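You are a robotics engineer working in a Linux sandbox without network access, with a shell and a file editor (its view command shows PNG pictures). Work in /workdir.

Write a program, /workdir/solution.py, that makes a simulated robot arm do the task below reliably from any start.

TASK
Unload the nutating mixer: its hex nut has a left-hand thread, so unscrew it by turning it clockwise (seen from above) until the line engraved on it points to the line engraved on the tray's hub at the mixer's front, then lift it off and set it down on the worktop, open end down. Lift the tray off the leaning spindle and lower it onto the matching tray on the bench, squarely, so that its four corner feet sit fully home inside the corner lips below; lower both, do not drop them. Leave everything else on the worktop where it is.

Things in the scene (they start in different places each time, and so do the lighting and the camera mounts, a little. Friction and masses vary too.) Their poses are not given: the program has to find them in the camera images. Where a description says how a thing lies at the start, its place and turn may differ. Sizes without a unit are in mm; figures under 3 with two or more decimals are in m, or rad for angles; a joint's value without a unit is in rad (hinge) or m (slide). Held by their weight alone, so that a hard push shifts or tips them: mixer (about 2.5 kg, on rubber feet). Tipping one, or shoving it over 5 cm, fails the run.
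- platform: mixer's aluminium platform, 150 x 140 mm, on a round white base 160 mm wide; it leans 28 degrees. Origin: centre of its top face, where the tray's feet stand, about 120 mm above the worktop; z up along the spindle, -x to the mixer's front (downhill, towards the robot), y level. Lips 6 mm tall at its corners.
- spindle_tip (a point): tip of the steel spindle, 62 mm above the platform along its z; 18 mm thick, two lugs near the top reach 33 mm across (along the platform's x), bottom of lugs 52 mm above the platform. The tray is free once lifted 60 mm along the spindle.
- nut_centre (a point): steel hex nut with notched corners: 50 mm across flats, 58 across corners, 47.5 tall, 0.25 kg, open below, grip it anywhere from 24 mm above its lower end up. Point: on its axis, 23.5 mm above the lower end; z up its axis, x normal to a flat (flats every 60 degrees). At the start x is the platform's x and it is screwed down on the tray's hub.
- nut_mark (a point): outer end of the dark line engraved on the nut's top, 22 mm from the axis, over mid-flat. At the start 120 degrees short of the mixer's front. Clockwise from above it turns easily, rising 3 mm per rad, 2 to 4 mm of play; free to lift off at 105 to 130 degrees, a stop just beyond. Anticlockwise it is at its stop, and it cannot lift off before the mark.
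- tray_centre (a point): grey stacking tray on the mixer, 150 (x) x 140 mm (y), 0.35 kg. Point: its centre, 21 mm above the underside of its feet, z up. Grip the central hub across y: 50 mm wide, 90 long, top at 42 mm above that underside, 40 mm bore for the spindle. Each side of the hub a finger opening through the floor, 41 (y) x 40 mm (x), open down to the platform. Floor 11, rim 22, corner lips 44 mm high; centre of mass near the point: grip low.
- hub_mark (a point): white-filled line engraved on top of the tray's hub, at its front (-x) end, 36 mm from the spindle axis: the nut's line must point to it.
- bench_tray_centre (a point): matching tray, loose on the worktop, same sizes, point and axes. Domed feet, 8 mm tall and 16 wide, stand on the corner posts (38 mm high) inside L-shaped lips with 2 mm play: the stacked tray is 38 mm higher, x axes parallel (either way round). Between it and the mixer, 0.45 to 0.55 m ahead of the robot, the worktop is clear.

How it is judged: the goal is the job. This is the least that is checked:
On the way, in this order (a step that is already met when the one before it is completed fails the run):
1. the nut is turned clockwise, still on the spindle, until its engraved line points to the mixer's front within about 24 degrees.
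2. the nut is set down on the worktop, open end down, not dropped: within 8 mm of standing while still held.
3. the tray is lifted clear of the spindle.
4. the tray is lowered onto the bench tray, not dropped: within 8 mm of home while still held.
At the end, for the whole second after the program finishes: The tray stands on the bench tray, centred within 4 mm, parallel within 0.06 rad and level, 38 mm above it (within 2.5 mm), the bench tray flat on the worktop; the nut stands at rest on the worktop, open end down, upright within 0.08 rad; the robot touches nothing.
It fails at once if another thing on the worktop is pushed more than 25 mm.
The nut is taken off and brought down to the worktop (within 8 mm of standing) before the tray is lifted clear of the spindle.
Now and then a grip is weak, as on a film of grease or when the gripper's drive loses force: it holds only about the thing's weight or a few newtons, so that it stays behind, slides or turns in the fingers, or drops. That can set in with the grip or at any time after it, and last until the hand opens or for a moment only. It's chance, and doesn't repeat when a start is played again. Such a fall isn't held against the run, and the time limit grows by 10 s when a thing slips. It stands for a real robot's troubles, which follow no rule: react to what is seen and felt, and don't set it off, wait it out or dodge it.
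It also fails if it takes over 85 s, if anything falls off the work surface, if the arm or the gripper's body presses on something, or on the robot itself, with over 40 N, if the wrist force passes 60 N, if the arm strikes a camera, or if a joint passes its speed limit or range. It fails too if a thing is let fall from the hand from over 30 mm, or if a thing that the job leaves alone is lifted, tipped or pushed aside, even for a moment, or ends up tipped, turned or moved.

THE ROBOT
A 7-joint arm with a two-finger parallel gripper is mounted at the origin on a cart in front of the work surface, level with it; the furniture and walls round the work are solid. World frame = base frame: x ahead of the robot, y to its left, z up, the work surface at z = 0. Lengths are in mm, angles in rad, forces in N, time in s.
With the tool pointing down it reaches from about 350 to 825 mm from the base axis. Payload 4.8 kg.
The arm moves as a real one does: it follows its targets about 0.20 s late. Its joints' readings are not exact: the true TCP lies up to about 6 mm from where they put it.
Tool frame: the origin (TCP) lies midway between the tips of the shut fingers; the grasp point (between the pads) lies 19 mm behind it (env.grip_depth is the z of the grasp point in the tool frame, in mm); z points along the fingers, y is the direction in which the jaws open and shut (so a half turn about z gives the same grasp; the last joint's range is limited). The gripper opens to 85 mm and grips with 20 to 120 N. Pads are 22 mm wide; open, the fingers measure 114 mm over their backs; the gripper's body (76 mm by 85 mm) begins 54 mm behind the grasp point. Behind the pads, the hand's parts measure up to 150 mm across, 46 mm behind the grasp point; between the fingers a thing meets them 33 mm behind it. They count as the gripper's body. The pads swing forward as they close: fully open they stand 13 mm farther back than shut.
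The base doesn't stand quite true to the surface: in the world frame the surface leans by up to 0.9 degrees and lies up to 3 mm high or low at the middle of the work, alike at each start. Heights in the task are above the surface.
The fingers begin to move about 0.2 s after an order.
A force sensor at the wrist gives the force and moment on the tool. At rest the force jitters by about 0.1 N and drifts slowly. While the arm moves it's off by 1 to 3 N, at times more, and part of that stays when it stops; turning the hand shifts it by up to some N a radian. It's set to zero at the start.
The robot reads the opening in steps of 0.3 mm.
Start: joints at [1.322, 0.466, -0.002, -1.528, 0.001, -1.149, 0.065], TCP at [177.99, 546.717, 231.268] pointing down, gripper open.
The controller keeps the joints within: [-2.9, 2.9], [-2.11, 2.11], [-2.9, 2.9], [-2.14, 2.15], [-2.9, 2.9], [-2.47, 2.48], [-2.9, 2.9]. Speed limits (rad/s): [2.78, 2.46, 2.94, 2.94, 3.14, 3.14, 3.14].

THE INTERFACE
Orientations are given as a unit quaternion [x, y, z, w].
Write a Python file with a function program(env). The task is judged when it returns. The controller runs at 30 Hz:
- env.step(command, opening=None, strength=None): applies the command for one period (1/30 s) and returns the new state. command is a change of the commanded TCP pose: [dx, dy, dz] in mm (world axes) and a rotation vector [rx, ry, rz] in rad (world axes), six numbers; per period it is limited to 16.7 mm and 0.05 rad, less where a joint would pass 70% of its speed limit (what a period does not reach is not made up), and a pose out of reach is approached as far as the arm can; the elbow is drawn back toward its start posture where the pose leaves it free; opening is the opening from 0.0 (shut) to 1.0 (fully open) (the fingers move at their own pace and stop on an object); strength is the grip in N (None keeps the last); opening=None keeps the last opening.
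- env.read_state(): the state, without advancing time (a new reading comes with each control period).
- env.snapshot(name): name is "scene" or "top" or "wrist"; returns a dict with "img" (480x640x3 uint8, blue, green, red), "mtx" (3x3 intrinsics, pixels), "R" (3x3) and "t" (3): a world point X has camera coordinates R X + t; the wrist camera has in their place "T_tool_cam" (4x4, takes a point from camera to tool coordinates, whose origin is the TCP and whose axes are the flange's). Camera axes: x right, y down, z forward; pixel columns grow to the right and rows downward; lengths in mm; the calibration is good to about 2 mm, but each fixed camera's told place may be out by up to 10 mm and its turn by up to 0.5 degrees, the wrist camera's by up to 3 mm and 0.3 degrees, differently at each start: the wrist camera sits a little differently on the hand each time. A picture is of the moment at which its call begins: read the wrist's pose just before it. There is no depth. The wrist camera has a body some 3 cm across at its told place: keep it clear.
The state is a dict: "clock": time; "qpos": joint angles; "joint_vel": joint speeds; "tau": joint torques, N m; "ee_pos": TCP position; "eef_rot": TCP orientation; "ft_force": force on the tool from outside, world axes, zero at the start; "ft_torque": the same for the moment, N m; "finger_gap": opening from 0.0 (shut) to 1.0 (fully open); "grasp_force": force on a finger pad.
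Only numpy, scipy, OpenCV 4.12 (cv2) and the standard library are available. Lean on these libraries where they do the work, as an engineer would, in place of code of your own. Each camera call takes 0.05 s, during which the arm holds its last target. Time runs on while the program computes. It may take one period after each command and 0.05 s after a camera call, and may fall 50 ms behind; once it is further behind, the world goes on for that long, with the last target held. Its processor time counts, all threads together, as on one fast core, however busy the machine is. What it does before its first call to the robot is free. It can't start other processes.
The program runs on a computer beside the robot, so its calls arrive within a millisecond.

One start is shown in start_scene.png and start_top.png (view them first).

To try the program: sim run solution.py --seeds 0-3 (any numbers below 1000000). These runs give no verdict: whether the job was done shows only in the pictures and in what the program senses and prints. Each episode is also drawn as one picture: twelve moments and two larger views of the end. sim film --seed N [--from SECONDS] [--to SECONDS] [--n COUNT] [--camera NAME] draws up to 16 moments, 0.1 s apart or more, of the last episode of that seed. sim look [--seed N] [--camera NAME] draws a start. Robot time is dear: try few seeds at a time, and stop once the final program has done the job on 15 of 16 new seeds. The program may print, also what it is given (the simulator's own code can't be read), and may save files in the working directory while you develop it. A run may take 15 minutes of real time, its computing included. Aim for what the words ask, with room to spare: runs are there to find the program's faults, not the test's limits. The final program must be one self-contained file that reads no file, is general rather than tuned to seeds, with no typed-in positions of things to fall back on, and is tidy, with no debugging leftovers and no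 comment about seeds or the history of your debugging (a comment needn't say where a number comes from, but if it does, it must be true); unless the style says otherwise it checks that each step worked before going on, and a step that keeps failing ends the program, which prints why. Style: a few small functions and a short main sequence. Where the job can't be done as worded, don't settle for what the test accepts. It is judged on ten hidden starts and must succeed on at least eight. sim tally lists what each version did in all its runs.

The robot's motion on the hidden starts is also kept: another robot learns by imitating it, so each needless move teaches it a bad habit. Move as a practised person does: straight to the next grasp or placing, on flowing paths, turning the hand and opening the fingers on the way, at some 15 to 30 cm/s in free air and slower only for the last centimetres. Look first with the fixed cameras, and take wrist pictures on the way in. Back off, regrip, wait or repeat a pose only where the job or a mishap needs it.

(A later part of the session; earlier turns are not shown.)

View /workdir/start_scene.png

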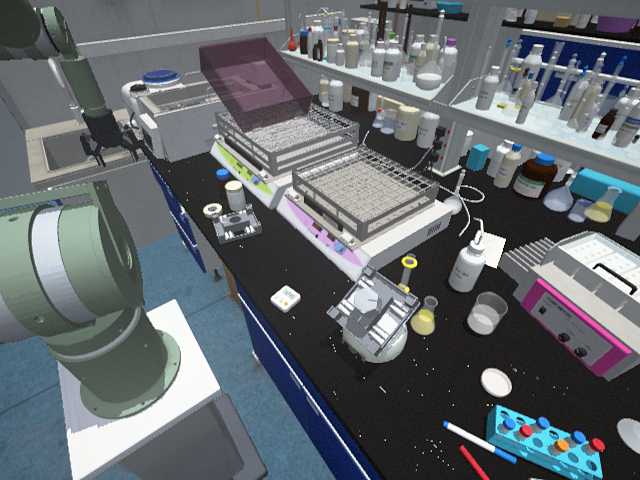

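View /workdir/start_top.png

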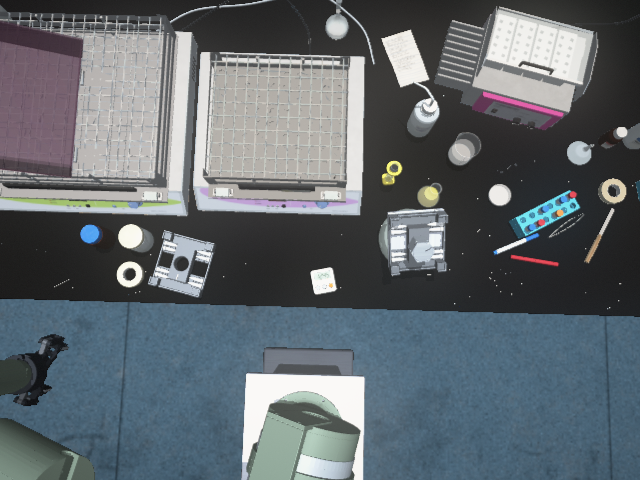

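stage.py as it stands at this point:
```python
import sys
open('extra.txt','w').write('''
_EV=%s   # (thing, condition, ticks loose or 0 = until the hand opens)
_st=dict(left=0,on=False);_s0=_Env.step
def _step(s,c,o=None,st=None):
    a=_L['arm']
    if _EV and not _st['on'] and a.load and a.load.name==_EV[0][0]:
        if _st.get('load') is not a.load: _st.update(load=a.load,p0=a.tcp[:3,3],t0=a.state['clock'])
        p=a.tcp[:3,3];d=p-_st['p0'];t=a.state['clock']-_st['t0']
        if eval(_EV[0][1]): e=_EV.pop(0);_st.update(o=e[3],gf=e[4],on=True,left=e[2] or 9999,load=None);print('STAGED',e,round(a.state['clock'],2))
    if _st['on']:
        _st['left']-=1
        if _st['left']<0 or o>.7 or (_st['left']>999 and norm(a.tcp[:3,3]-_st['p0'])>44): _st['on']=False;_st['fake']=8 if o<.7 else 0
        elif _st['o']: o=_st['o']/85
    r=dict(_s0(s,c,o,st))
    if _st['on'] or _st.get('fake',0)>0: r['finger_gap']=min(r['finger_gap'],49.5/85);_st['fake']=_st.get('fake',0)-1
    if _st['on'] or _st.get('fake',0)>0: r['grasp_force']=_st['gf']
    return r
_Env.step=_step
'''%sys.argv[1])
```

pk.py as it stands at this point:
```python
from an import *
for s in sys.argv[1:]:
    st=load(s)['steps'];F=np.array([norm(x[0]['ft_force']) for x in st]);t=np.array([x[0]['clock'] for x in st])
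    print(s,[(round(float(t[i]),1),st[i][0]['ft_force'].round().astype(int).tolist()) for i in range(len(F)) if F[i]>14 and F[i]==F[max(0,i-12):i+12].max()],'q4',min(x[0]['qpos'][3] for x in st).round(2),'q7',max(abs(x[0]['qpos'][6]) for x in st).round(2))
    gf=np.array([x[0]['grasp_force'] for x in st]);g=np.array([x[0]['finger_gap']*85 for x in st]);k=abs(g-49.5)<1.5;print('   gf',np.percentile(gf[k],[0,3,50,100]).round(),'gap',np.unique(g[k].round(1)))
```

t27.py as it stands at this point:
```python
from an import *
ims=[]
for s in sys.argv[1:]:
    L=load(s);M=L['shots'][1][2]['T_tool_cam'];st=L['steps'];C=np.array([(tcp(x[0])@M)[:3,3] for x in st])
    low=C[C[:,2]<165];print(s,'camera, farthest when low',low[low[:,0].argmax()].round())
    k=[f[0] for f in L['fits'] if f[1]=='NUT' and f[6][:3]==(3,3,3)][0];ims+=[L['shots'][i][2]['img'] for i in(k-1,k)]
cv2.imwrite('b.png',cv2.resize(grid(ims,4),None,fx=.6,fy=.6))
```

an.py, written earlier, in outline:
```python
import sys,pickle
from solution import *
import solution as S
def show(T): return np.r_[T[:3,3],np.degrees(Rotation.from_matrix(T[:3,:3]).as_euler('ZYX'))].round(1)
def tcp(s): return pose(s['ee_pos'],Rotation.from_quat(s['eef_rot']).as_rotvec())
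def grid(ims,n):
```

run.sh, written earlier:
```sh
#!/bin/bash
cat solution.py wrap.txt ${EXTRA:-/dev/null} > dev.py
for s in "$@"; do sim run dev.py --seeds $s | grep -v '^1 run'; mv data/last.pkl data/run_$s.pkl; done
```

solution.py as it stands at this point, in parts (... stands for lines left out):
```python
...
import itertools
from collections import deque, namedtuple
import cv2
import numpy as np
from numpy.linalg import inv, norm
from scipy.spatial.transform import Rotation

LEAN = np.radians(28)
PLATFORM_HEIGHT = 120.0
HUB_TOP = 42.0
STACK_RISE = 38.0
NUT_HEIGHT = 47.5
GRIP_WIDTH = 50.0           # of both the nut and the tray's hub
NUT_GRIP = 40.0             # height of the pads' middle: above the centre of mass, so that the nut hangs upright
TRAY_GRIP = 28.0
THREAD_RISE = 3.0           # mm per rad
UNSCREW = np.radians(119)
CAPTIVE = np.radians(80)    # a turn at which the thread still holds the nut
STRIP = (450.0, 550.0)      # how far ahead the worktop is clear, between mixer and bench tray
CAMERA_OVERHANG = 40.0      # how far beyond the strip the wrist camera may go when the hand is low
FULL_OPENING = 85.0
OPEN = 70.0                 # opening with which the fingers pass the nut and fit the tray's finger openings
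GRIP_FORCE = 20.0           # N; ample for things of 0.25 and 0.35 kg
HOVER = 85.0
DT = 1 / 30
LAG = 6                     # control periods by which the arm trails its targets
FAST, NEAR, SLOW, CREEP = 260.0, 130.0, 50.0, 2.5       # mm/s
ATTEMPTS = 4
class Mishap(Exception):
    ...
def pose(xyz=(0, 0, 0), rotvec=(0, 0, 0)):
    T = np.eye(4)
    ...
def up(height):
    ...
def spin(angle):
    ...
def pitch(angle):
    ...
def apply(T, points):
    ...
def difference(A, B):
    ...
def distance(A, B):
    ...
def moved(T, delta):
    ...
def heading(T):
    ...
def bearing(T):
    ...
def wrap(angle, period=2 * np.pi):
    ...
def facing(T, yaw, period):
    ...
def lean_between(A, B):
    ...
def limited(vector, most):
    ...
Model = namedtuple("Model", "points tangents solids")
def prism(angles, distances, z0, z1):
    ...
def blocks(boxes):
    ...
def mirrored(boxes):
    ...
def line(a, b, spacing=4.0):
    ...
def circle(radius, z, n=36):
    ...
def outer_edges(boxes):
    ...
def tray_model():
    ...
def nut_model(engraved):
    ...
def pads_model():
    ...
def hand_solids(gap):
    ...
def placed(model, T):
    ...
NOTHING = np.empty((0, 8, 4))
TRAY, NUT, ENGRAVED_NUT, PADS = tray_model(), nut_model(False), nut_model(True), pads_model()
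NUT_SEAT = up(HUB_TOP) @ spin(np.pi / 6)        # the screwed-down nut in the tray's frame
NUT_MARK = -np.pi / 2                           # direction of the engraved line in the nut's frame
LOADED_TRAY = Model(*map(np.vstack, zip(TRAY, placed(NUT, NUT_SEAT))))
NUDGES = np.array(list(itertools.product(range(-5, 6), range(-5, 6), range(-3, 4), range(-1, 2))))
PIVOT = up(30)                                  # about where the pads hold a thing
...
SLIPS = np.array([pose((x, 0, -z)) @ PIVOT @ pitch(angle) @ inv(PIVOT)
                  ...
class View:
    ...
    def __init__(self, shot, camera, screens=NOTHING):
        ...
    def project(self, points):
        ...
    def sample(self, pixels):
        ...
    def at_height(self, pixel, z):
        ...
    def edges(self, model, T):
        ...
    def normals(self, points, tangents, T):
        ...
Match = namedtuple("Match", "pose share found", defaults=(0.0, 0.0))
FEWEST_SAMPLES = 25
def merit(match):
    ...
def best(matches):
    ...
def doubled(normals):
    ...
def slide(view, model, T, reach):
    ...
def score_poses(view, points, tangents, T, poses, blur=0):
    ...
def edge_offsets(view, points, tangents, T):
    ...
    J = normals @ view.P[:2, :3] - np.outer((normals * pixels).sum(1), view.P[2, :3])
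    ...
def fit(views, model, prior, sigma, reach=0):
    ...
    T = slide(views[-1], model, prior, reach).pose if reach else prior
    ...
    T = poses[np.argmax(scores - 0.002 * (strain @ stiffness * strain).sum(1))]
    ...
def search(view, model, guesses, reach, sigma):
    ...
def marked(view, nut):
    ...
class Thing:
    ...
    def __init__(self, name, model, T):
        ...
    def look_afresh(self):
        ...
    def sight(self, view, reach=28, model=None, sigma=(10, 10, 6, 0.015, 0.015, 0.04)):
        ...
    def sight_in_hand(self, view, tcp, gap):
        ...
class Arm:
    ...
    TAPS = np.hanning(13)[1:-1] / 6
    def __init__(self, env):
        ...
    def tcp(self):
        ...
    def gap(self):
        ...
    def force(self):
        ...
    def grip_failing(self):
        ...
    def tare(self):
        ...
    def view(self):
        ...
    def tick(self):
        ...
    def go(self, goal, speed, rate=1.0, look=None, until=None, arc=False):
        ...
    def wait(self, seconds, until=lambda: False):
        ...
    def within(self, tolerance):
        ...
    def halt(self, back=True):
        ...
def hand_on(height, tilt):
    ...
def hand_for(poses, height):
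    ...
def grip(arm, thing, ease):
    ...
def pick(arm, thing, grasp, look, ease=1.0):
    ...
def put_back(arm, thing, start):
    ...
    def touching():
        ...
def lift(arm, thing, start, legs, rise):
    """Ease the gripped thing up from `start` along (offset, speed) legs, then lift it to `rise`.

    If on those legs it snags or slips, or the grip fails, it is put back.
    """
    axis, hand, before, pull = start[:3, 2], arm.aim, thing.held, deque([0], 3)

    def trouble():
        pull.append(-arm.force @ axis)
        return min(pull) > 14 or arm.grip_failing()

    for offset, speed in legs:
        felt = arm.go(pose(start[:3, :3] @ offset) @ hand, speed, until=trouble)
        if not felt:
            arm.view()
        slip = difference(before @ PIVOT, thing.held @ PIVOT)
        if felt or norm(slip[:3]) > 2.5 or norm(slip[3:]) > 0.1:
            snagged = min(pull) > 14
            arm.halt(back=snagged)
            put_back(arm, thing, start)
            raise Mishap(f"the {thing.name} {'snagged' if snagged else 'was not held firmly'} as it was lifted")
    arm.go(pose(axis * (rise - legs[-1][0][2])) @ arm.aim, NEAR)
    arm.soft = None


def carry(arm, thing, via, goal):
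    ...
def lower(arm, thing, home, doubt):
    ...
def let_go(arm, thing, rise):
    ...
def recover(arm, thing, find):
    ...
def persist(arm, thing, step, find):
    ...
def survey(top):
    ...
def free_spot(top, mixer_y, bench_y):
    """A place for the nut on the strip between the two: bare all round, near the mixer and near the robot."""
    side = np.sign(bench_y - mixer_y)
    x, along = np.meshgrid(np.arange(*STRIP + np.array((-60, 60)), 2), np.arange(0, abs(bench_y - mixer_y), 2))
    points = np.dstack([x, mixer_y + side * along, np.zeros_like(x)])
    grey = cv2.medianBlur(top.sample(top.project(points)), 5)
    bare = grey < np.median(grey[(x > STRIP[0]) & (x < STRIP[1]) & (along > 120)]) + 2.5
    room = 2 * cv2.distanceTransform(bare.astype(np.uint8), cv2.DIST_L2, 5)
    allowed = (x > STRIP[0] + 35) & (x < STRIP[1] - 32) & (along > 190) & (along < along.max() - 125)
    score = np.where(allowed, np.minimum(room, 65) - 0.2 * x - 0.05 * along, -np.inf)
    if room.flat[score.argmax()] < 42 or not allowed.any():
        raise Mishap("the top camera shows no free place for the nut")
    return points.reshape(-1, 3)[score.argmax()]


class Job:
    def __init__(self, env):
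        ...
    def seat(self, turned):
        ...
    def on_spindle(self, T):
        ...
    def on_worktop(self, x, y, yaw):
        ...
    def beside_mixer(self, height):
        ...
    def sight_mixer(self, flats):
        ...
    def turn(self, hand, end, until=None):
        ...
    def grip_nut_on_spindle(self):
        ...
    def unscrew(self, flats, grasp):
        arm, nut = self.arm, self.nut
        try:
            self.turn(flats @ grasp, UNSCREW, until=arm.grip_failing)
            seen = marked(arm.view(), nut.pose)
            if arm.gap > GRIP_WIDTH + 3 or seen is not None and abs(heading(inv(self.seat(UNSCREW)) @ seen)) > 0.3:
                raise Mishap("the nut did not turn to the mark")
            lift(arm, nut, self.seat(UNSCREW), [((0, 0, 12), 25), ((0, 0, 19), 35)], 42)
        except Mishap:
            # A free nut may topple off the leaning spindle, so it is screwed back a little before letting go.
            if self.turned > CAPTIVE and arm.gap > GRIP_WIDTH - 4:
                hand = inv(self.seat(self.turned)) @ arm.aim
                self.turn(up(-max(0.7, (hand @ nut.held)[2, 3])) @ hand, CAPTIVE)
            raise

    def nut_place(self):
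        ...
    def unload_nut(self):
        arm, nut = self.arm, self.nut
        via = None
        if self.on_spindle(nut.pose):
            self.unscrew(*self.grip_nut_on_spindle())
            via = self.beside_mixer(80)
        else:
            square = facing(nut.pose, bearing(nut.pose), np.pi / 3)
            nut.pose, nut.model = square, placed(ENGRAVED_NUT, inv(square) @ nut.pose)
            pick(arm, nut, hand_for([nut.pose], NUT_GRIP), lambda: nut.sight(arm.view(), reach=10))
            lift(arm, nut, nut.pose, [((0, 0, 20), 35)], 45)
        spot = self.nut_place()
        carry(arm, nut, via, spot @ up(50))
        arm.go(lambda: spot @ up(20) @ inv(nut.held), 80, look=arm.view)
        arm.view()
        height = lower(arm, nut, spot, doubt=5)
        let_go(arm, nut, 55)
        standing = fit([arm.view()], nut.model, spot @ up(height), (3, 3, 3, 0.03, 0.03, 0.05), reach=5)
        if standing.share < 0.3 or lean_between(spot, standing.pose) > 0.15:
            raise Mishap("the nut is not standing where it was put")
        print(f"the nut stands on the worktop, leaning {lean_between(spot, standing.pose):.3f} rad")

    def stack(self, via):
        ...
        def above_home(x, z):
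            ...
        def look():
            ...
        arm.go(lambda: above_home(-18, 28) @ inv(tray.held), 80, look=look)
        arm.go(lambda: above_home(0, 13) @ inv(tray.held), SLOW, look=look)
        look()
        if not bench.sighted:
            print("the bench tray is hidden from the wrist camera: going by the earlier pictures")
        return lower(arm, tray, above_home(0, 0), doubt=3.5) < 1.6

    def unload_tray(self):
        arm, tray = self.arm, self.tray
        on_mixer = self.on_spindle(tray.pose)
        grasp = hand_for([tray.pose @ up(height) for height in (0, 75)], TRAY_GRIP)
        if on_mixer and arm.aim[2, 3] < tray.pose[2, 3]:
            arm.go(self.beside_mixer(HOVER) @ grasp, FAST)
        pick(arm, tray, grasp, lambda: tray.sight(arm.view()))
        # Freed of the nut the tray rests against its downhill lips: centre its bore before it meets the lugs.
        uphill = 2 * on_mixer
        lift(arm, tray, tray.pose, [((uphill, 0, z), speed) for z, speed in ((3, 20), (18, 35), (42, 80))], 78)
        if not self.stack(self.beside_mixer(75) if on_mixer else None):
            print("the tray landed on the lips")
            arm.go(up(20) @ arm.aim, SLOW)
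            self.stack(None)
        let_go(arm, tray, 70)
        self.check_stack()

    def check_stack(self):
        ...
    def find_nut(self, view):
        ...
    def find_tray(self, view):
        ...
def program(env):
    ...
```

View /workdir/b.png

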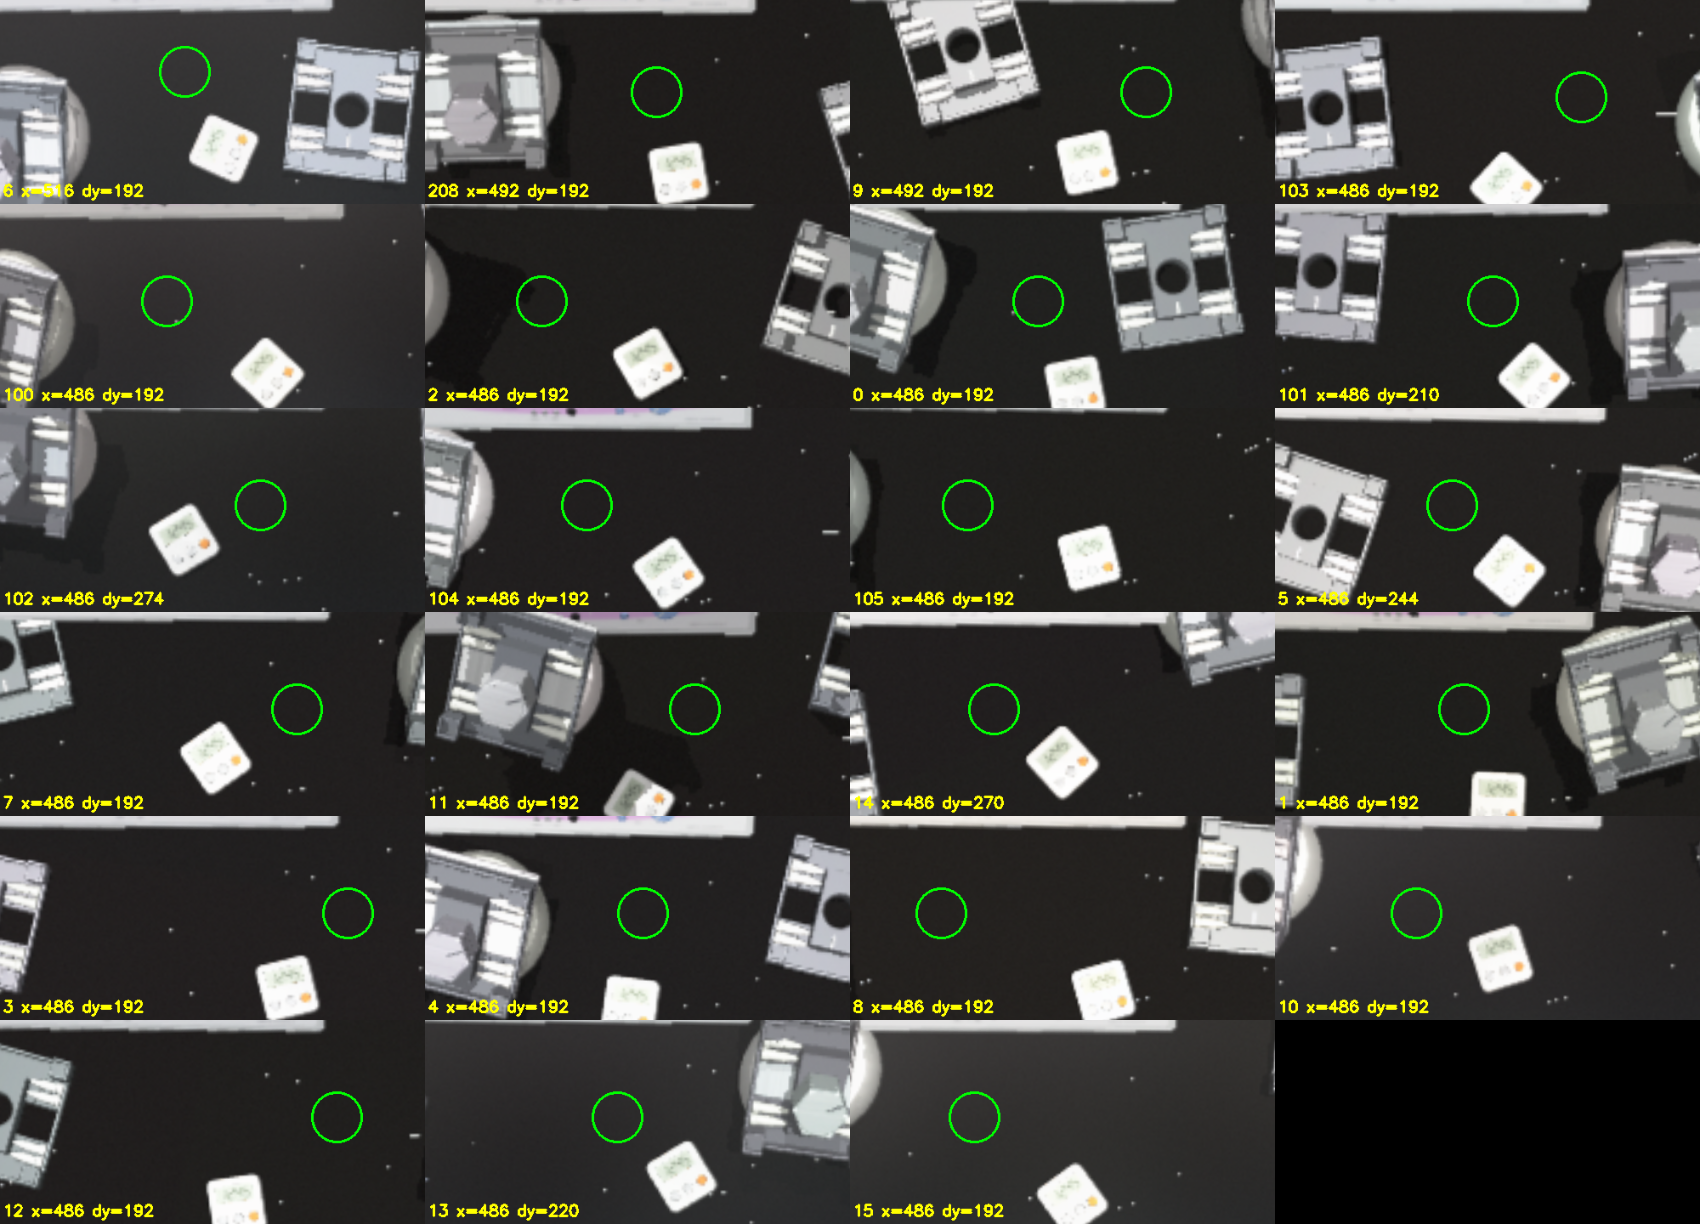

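```bash
cd /workdir && sed -i 's/ & (along > 190) & (along < along.max() - 125)/ \& (along > 198)/; s/ < 42 or not allowed.any():/ < 42:/' tail.py
python3 stage.py "[('tray','t>0.0',27,50.6,22)]"; EXTRA=extra.txt ./run.sh 6; python3 pk.py 6; python3 t27.py 6
python3 stage.py "[('nut','t>1.5',0,50.1,22),('tray','t>0.75',12,51,22)]"; EXTRA=extra.txt ./run.sh 2; python3 pk.py 2
```

```text
seed 6: ran (33.42 s, 1.59 s of it while the program computed)
  peaks (forces smoothed over 0.04 s; joint_speed as a share of its limit): {'wrist_N': 26.64, 'joint_speed': 0.44}
  printed:
    the nut stands on the worktop, leaning 0.017 rad
    STAGED ('tray', 't>0.0', 27, 50.6, 22) 18.12
    19.9 s: the tray was not held firmly as it was lifted
    the tray is stacked, 0.4 mm off centre, -0.1 mm high, leaning 0.001 rad
seed 6 drawn, picture: /workdir/pics/film_64_6.png
6 [(4.7, [12, -6, 25]), (6.5, [0, -3, -14])] q4 -2.13 q7 0.99
   gf [ 0.  0. 21. 25.] gap [49.2 49.5 50.2 50.5]
6 camera, farthest when low [ 591. -136.  135.]
seed 2: ran (48.52 s, 4.92 s of it while the program computed)
  peaks (forces smoothed over 0.04 s; joint_speed as a share of its limit): {'wrist_N': 37.82, 'joint_speed': 0.6}
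  printed:
    STAGED ('nut', 't>1.5', 0, 50.1, 22) 5.2
    9.8 s: the nut was not held firmly as it was lifted
    the nut stands on the worktop, leaning 0.008 rad
    STAGED ('tray', 't>0.75', 12, 51, 22) 26.55
    27.5 s: the tray was not held firmly as it was lifted
    34.9 s: the tray snagged as it was lifted
    41.0 s: the tray snagged as it was lifted
    47.2 s: the tray snagged as it was lifted
    stopped: the tray could not be unloaded in 4 attempts
seed 2 drawn, picture: /workdir/pics/film_65_2.png
2 [(3.9, [9, 2, 13]), (13.6, [0, 16, 36]), (22.1, [-1, 1, 26]), (27.7, [-10, 2, 20]), (34.0, [4, -3, -22]), (39.5, [-10, 6, 12]), (40.1, [3, -4, -21]), (46.1, [3, -2, -19])] q4 -1.99 q7 1.85
   gf [ 0.  0. 22. 28.] gap [48.8 49.5 49.8 50.2 50.5 50.8]
```

```bash
cd /workdir && python3 an.py 2 f 26 36 | cut -c1-120;  python3 an.py 2 s 26.4 28 4 | cut -c1-150; python3 an.py 2 s 32.4 34.6 4 | cut -c1-150; python3 an.py 2 s 21.3 22.4 3 | cut -c1-150;python3 -c "
from an import *
L=load(2);cv2.imwrite('b.png',grid([s[2]['img'] for s in L['shots'] if 26.9<s[1]['clock']<35][:9],3))"
```

View /workdir/b.png

```text
22 26.47 TRAY 0.58 183 [468.3 298.3 116.9 -13.5 -27.2  -0.9] d [ 0.1  0.  -0.4 -0.2 -0.7 -0. ]
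23 26.82 TRAY 0.26 86 [465.1 300.8 129.8 -13.6 -26.1  -1. ] d [ 1.   0.  -0.1 -0.2  1.2 -0.2]
23 26.82 TRAY 0.46 156 [464.9 300.  115.8 -13.7 -27.3  -0.4] d [-0.3 -0.3  1.1  0.1 -0.  -0. ]
24 27.2 TRAY 0.26 87 [463.6 303.9 121.8 -13.8 -28.7  -0.5] d [ 3.3  1.7 -4.8 -0.6 -1.3 -0.1]
24 27.2 TRAY 0.6 210 [460.5 301.6 111.2 -13.7 -24.2  -0.5] d [ 0.2 -0.5  0.4 -0.1  0.8 -0. ]
25 28.72 TRAY 0.26 121 [437.3 282.3  11.5 -11.8 -11.5  -1.9] d [ 2.3 -0.2 -3.9 -1.1 -0.8 -0.1]
25 28.72 TRAY 0.27 124 [437.3 282.3  12.  -11.8 -11.9  -1.8] d [ 0.  -0.   0.5  0.1 -0.4 -0. ]
25 28.72 TRAY 0.27 128 [437.8 283.4  11.  -14.1   0.9  -1.2] d [-1.2 -0.3 -4.4 -0.6  0.1 -0.3]
25 28.72 TRAY 0.28 132 [438.  284.5  10.6 -13.9   1.2  -0.7] d [ 0.2  1.1 -0.4  0.5  0.2  0.1]
25 28.72 TRAY 0.29 147 [451.5 315.7  36.  -13.5 -10.5  -1. ] d [-0.7 -2.6 -1.4 -0.3  0.2 -0. ]
25 28.72 TRAY 0.28 142 [449.6 317.   43.5 -13.5  -9.9  -1.5] d [-1.9  1.4  7.4 -0.4  0.6 -0.1]
25 28.72 TRAY 0.51 248 [462.4 301.2 110.7 -13.7 -26.5  -1.1] d [ 2.  -0.4 -2.6 -0.2  0.6 -0.1]
25 28.72 TRAY 0.65 332 [460.6 301.9 111.1 -13.7 -24.6  -0.8] d [-1.8  0.6  0.5  0.7  1.8  0.1]
26 31.34 TRAY 0.65 325 [460.7 301.8 111.3 -13.8 -24.3  -0.7] d [ 0.2 -0.   0.2  0.2  0.2  0. ]
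26 31.34 TRAY 0.66 329 [460.8 301.8 111.3 -13.8 -24.2  -0.6] d [ 0.2 -0.   0.2  0.3  0.3 -0.1]
27 31.73 TRAY 0.66 660 [460.7 302.  111.2 -13.8 -24.1  -0.6] d [-0.1  0.1 -0.1  0.   0.1  0. ]
27 31.73 TRAY 0.66 660 [460.7 302.  111.2 -13.8 -24.1  -0.6] d [-0.1  0.1 -0.1  0.   0.1  0. ]
28 33.14 TRAY 0.59 185 [460.6 300.5 111.  -14.  -24.4  -0.5] d [ 0.4  0.2 -0.3  0.  -0.4 -0.1]
29 33.39 TRAY 0.59 183 [460.9 299.1 111.4 -14.1 -24.5  -0.6] d [-0.  -0.   0.1 -0.1  0.  -0. ]
30 33.88 TRAY 0.54 169 [458.8 301.4 116.1 -13.7 -24.2  -0.8] d [-0.2  0.1  0.3  0.2  0.3  0. ]
31 34.39 TRAY 0.37 114 [456.3 306.3 122.1 -13.9 -23.4  -0.1] d [-1.3  0.4 -4.5  0.2  0.9 -0. ]
31 34.39 TRAY 0.58 164 [454.1 306.7 123.1 -13.9 -16.7  -0.2] d [-1.1  0.2 -0.4  0.1  0.8  0. ]
26.47 [464. 299. 125.] err [-1.  -0.7 -2.1] trim [-0.3 -0.2 -0.4] give [-0.4  0.1  0.5] F [-0.5 -0.3 -4.5] M [ 0.18  0.67 -0.  ] gap 49.5 gf 21 S [-0.
26.65 [462. 301. 132.] err [-1.   0.4  0.6] trim [-0.2 -0.1 -0.4] give [-0.4  0.1  0.3] F [-0.6 -0.4 -4. ] M [ 0.19  0.65 -0.  ] gap 49.5 gf 21 S [-0.
26.78 [460. 302. 137.] err [-0.6  0.5  1.6] trim [-0.2 -0.2 -0.4] give [-0.5  0.1  0.2] F [-0.5 -0.5  0.8] M [ 0.08  0.31 -0.01] gap 50.8 gf 0 S [-0.4
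26.97 [456. 303. 145.] err [-1.4  1.1  4.1] trim [-0.2 -0.2 -0.4] give [0. 0. 0.] F [-1.1 -0.4 -0.3] M [ 0.09  0.31 -0.  ] gap 50.8 gf 0 S [-0.48 -1.9
27.10 [455. 304. 149.] err [0.4 1.3 1.2] trim [-0.2 -0.3 -0.4] give [0. 0. 0.] F [-0.5 -0.6 -0.4] M [-0.    0.34 -0.05] gap 51.2 gf 0 S [-0.48 -1.97 -
27.28 [455. 304. 149.] err [0.3 1.2 1.9] trim [-0.2 -0.4 -0.4] give [0. 0. 0.] F [-2.9 -0.1 -0.3] M [ 0.03  0.7  -0.06] gap 48.8 gf 21 S [-0.48 -1.97 
27.42 [455. 304. 149.] err [0.2 1.  1.9] trim [-0.3 -0.6 -0.4] give [-0.  0. -0.] F [-1.9  1.  -0.7] M [0.3  0.47 0.08] gap 48.8 gf 21 S [-0.49 -1.97 
27.55 [455. 303. 149.] err [0.3 0.8 1.6] trim [-0.3 -0.8 -0.4] give [0. 0. 0.] F [-6.9  2.4 13.2] M [0.4  0.18 0.12] gap 48.8 gf 23  [-0.49 -1.97 -0.4
27.68 [455. 303. 149.] err [0.5 0.8 1.5] trim [-0.4 -0.9 -0.7] give [0. 0. 0.] F [-10.6   2.7  20.6] M [0.31 0.23 0.01] gap 48.8 gf 23  [-0.49 -1.96 -
27.82 [455. 303. 148.] err [ 0.2 -0.   0.9] trim [-0.4 -1.  -0.8] give [0. 0. 0.] F [-0.3 -0.3  0.1] M [0.08 0.3  0.  ] gap 66.6 gf 0  [-0.49 -1.96 -0
27.95 [454. 302. 148.] err [-0.4 -0.8  0.6] trim [-0.4 -0.9 -1. ] give [0. 0. 0.] F [-0.5  0.2  0.3] M [ 0.1  0.3 -0. ] gap 69.9 gf 0  [-0.49 -1.96 -0
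32.48 [453. 302. 125.] err [-0.3 -1.8 -2.4] trim [-0.5 -1.1 -1.3] give [0. 0. 0.] F [ 0.  -0.3 -0.6] M [ 0.09  0.26 -0.02] gap 69.9 gf 0  [-0.43 -1.95
32.61 [456. 303. 122.] err [-0.3 -0.5 -0.4] trim [-0.5 -1.1 -1.3] give [0. 0. 0.] F [ 0.3 -0.6 -0.8] M [ 0.08  0.27 -0.01] gap 62.2 gf 0  [-0.43 -1.95
32.74 [457. 303. 119.] err [-0.8  0.4  0.5] trim [-0.4 -1.1 -1.3] give [0. 0. 0.] F [-0.  -0.1  0.5] M [ 0.07  0.27 -0.  ] gap 60.9 gf 0 S [-0.43 -1.9
32.88 [456. 304. 118.] err [-1.2  0.8 -0.4] trim [-0.3 -1.2 -1.3] give [-0.1  0.   0.2] F [ 0.  -0.2  0.3] M [ 0.08  0.27 -0.  ] gap 57.9 gf 0 S [-0.4
33.01 [456. 303. 117.] err [-1.5  0.4 -1.1] trim [-0.  -1.3 -1.1] give [-0.4  0.1  0.9] F [ 0.4 -0.3  0.2] M [ 0.08  0.28 -0.01] gap 53.2 gf 0 S [-0.4
33.14 [457. 301. 118.] err [-0.2 -1.7 -1.2] trim [ 0.1 -1.2 -1. ] give [-0.4  0.1  0.9] F [-4.9  2.3  2.4] M [0.59 0.91 0.2 ] gap 49.5 gf 20 S [-0.43 
33.33 [457. 300. 118.] err [ 0.3 -3.1 -1.1] trim [ 0.1 -0.8 -0.8] give [-0.6  0.3  1.1] F [-3.2  3.   4.7] M [0.8  0.41 0.3 ] gap 49.5 gf 21 S [-0.43 
33.51 [457. 300. 119.] err [-0.2 -2.9 -0.9] trim [ 0.1 -0.2 -0.6] give [-0.7  0.3  1.2] F [-0.  -0.2 -3.8] M [ 0.15  0.57 -0.01] gap 49.5 gf 21 S [-0.
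33.64 [456. 301. 119.] err [-1.  -2.5 -1.9] trim [ 0.1  0.2 -0.4] give [-0.7  0.3  1.1] F [ 1.6  0.2 -3.3] M [0.13 0.26 0.03] gap 49.5 gf 21 S [-0.44 
33.77 [456. 301. 120.] err [-1.3 -2.3 -2.8] trim [ 0.2  0.4 -0.2] give [-0.7  0.3  1. ] F [ 0.2 -0.3 -3.5] M [ 0.15  0.59 -0.  ] gap 49.5 gf 21 S [-0.
33.96 [455. 303. 126.] err [-1.1 -0.2 -0.1] trim [ 0.3  0.6 -0. ] give [-0.7  0.3  0.8] F [ 2.1 -1.7 -7.9] M [ 0.14  0.62 -0.01] gap 49.5 gf 22 S [-0.
34.09 [453. 304. 131.] err [-0.9  0.4  0.7] trim [ 0.4  0.6 -0. ] give [ 0.1 -0.  -0.1] F [  5.6  -0.9 -20. ] M [0.36 1.28 0.01] gap 49.5 gf 25 S [-0.
34.23 [454. 305. 134.] err [ 1.6  1.1 -0.4] trim [ 0.4  0.5 -0. ] give [ 0.2 -0.1 -0.4] F [ 0.6  0.  -4.3] M [ 0.14  0.54 -0.  ] gap 49.5 gf 27 S [-0.
34.36 [454. 306. 134.] err [-0.7  2.5  4.8] trim [0.4 0.1 0. ] give [ 0.2 -0.1 -0.6] F [ 0.  -0.6 -3.6] M [ 0.1   0.53 -0.02] gap 49.5 gf 27 S [-0.44 
34.54 [454. 306. 131.] err [-0.8  2.6  1.8] trim [ 0.5 -0.2  0. ] give [ 0.3 -0.1 -0.7] F [ 0.   0.3 -4.1] M [ 0.16  0.6  -0.  ] gap 49.5 gf 27 S [-0.
21.32 [478. 100.  17.] err [0.3 0.1 2.4] trim [-0.2 -0.4  1.3] give [0.6 1.2 0.8] F [-0.7 -0.   0.1] M [-0.04 -0.08 -0.01] gap 49.8 gf 22 S [-0.05 -1.
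21.42 [478. 100.  17.] err [0.4 0.1 2.5] trim [-0.3 -0.4  1.3] give [0.6 1.2 0.8] F [-0.4  0.2 -0.2] M [-0.04 -0.08 -0.01] gap 49.8 gf 22 S [-0.05 -1.
21.52 [478. 100.  17.] err [0.4 0.1 2.6] trim [-0.3 -0.4  1.3] give [0.6 1.2 0.8] F [-0.7 -0.2 -0.2] M [-0.04 -0.09  0.  ] gap 49.8 gf 22 S [-0.05 -1.
21.62 [478. 100.  17.] err [0.4 0.1 2.7] trim [-0.4 -0.5  1.3] give [0.6 1.2 0.8] F [-0.6  0.2  0. ] M [-0.04 -0.09  0.01] gap 49.8 gf 22 S [-0.05 -1.
21.72 [478. 100.  17.] err [0.5 0.1 2.9] trim [-0.4 -0.5  1.3] give [0.6 1.2 0.8] F [-0.7 -0.3  0.5] M [-0.06 -0.09 -0.01] gap 49.8 gf 22 S [-0.05 -1.
21.82 [478. 100.  17.] err [0.4 0.1 2.9] trim [-0.5 -0.5  1.3] give [0.6 1.2 0.8] F [-0.3 -0.1  0.1] M [-0.04 -0.08  0.  ] gap 49.8 gf 22 S [-0.05 -1.
21.92 [477. 100.  16.] err [0.2 0.  2.6] trim [-0.6 -0.5  1.3] give [0.6 1.2 0.8] F [ 0.2 -0.9  3.8] M [ 0.01 -0.14 -0.02] gap 49.8 gf 22 S [-0.04 -1.
22.02 [477. 100.  16.] err [ 0.2 -0.1  2.5] trim [-0.6 -0.5  1.2] give [0. 0. 0.] F [-0.   0.9 24.8] M [ 0.74  0.17 -0.01] gap 49.8 gf 21  [-0.04 -1.8
22.12 [477. 100.  16.] err [ 0.2 -0.2  2.7] trim [-0.6 -0.5  0.8] give [0. 0. 0.] F [-1.   0.2 26.1] M [0.41 0.31 0.06] gap 49.8 gf 21  [-0.04 -1.85 -
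22.22 [477. 100.  16.] err [ 0.1 -0.1  2.1] trim [-0.6 -0.5  0.5] give [0. 0. 0.] F [-0.2 -0.2  2.6] M [-0.02 -0.03 -0.  ] gap 58.2 gf 0  [-0.04 -1.85
22.32 [478. 100.  15.] err [0.4 0.1 1.8] trim [-0.7 -0.5  0.2] give [0. 0. 0.] F [-0.1 -0.2  2.6] M [-0.02 -0.08 -0.  ] gap 69.9 gf 0  [-0.04 -1.85 -0
```

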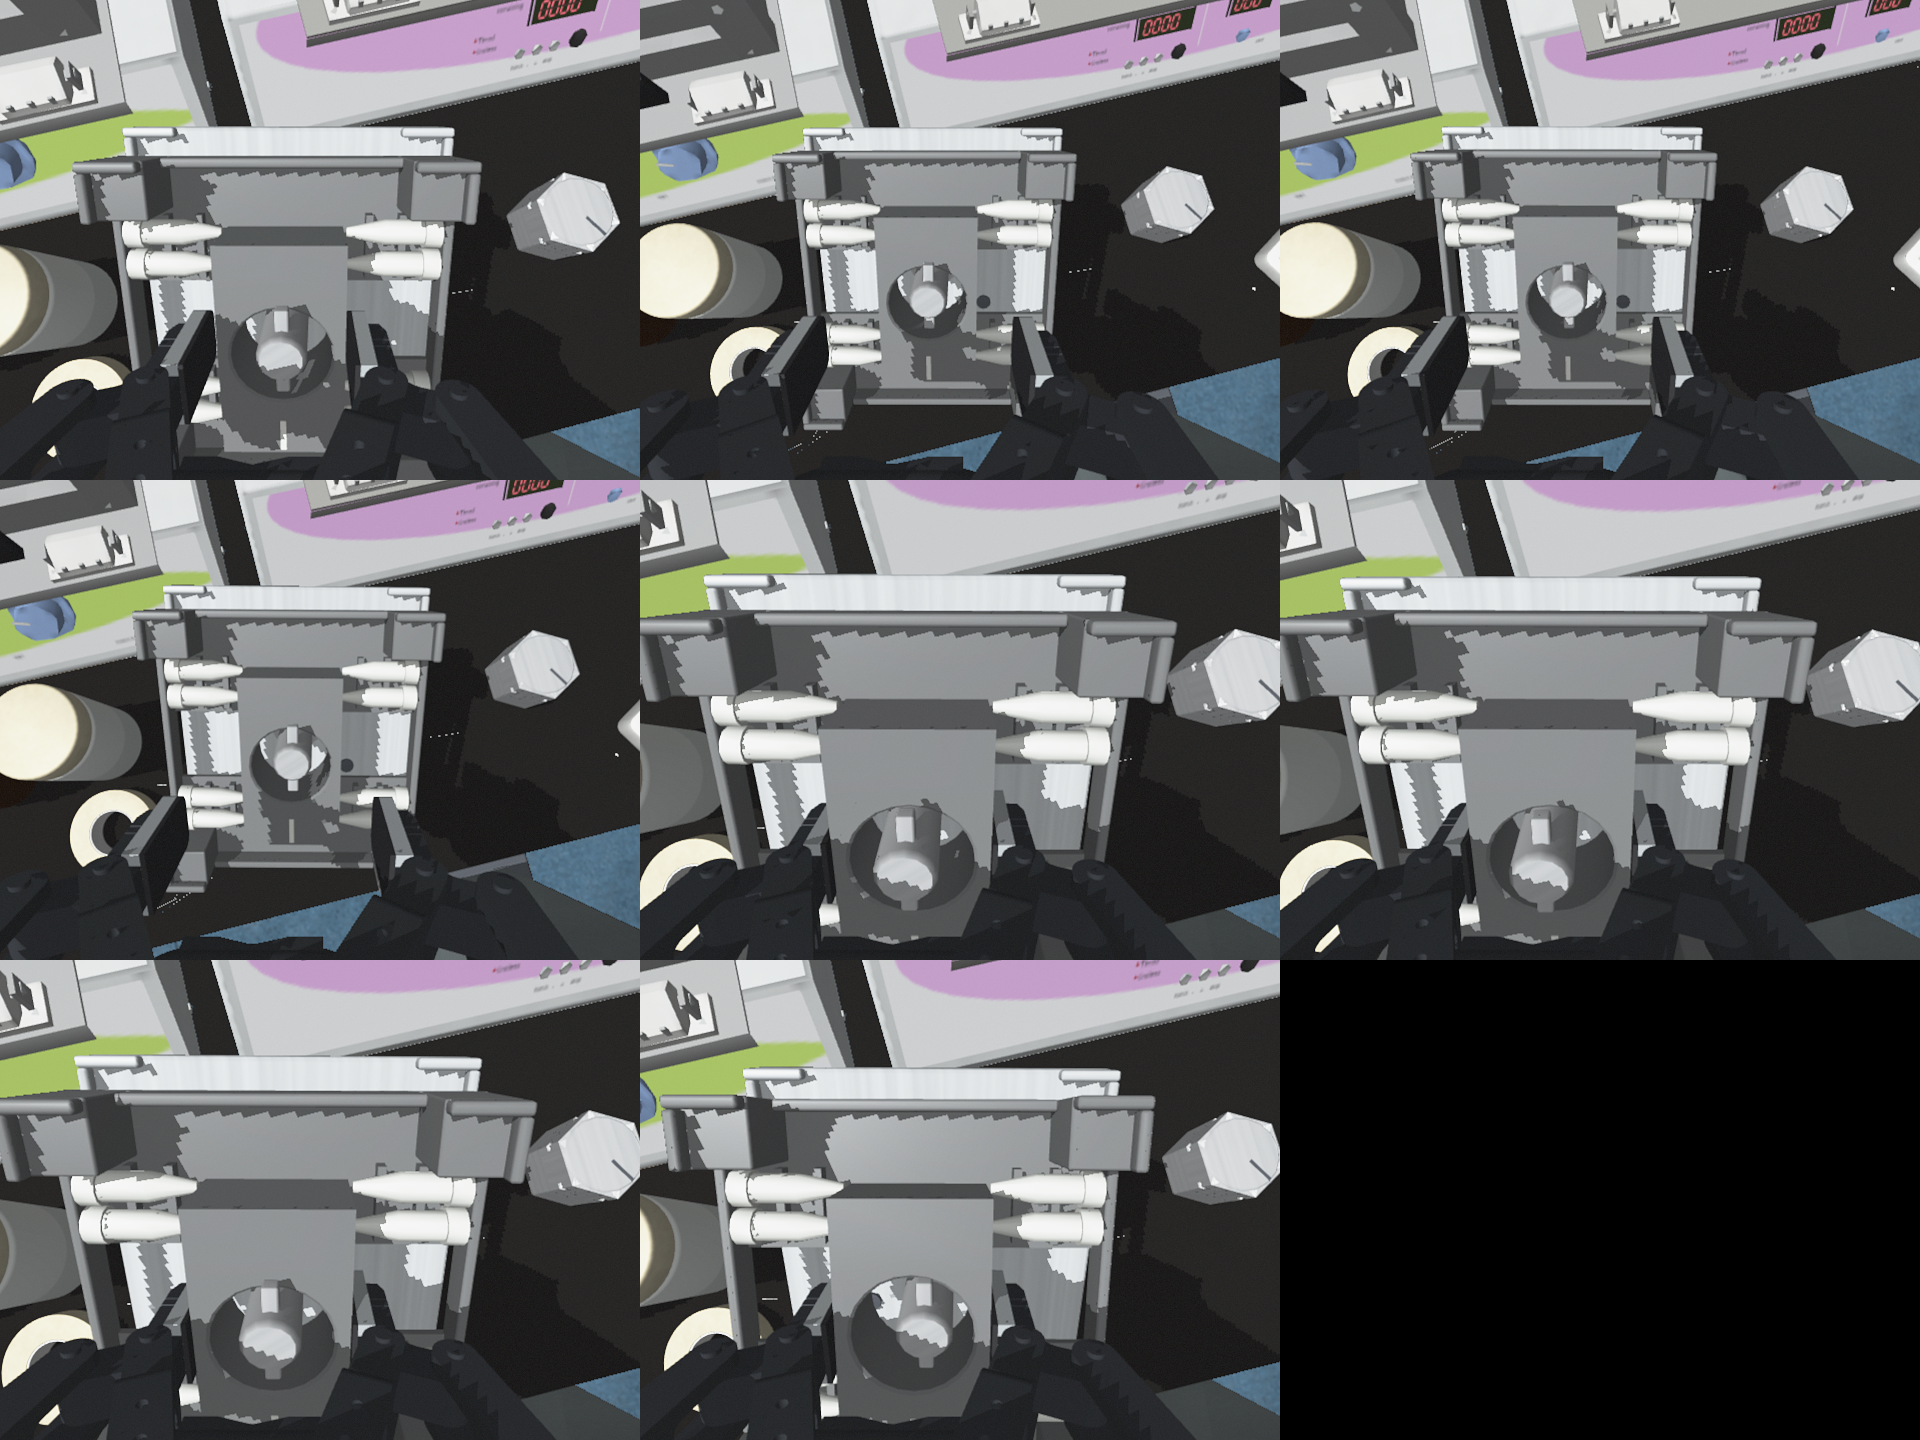

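```bash
cd /workdir && python3 - <<'E'
t=open('tail.py').read()
def rep(a,b):
    global t
    assert t.count(a)==1,a
    t=t.replace(a,b)
rep("along (offset, speed) legs","along (height, speed) legs")
rep('''    for offset, speed in legs:
        felt = arm.go(pose(start[:3, :3] @ offset) @ hand''','''    for height, speed in legs:
        felt = arm.go(pose(axis * height) @ hand''')
rep("arm.go(pose(axis * (rise - legs[-1][0][2])) @ arm.aim, NEAR)","arm.go(pose(axis * rise) @ hand, NEAR)")
rep("[((0, 0, 12), 25), ((0, 0, 19), 35)]","((12, 25), (19, 35))")
rep("[((0, 0, 20), 35)]","((20, 35),)")
a=t.index("        pick(arm, tray, grasp, lambda");b=t.index("        if not self.stack(self.beside")
t=t[:a]+'''        pick(arm, tray, grasp, self.sight_tray)
        start = self.platform if on_mixer else tray.pose
        if on_mixer:        # centre the bore on the spindle before it meets the lugs
            height = 3.5 + max(0, (inv(start) @ tray.pose)[2, 3])
            arm.go(start @ up(height) @ inv(tray.held), 20, until=lambda: norm(arm.force) > 18)
        lift(arm, tray, start, ((15, 35), (38, 80)), 75)
'''+t[b:]
rep('''    def unload_tray(self):''','''    def sight_tray(self):
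        self.tray.sight(self.arm.view())
        if self.tray.held is None:      # not yet handled, it rests against the platform's downhill lips
            self.platform = self.tray.pose @ pose((LIP_PLAY, 0, 0))

    def unload_tray(self):''')
open('tail.py','w').write(t)
h=open('head.py').read()
h=h.replace("NUT_HEIGHT =","LIP_PLAY = 2.0\nNUT_HEIGHT =")
open('head.py','w').write(h)
E
python3 stage.py "[('tray','t>0.75',12,51,22)]"; EXTRA=extra.txt ./run.sh 2; python3 pk.py 2; python3 -m pyflakes solution.py; awk 'length>120{print FNR}' solution.py
```

```text
seed 2: ran (33.57 s, 1.88 s of it while the program computed)
  peaks (forces smoothed over 0.04 s; joint_speed as a share of its limit): {'wrist_N': 16.12, 'joint_speed': 0.52}
  printed:
    the nut stands on the worktop, leaning 0.009 rad
    STAGED ('tray', 't>0.75', 12, 51, 22) 17.33
    18.1 s: the tray was not held firmly as it was lifted
    the tray is stacked, 0.2 mm off centre, -0.6 mm high, leaning 0.008 rad
seed 2 drawn, picture: /workdir/pics/film_66_2.png
2 [(3.7, [9, 2, 13]), (12.8, [-2, 1, 19])] q4 -2.03 q7 1.72
   gf [ 0. 20. 22. 25.] gap [48.5 48.8 49.5 50.2 50.8]
```

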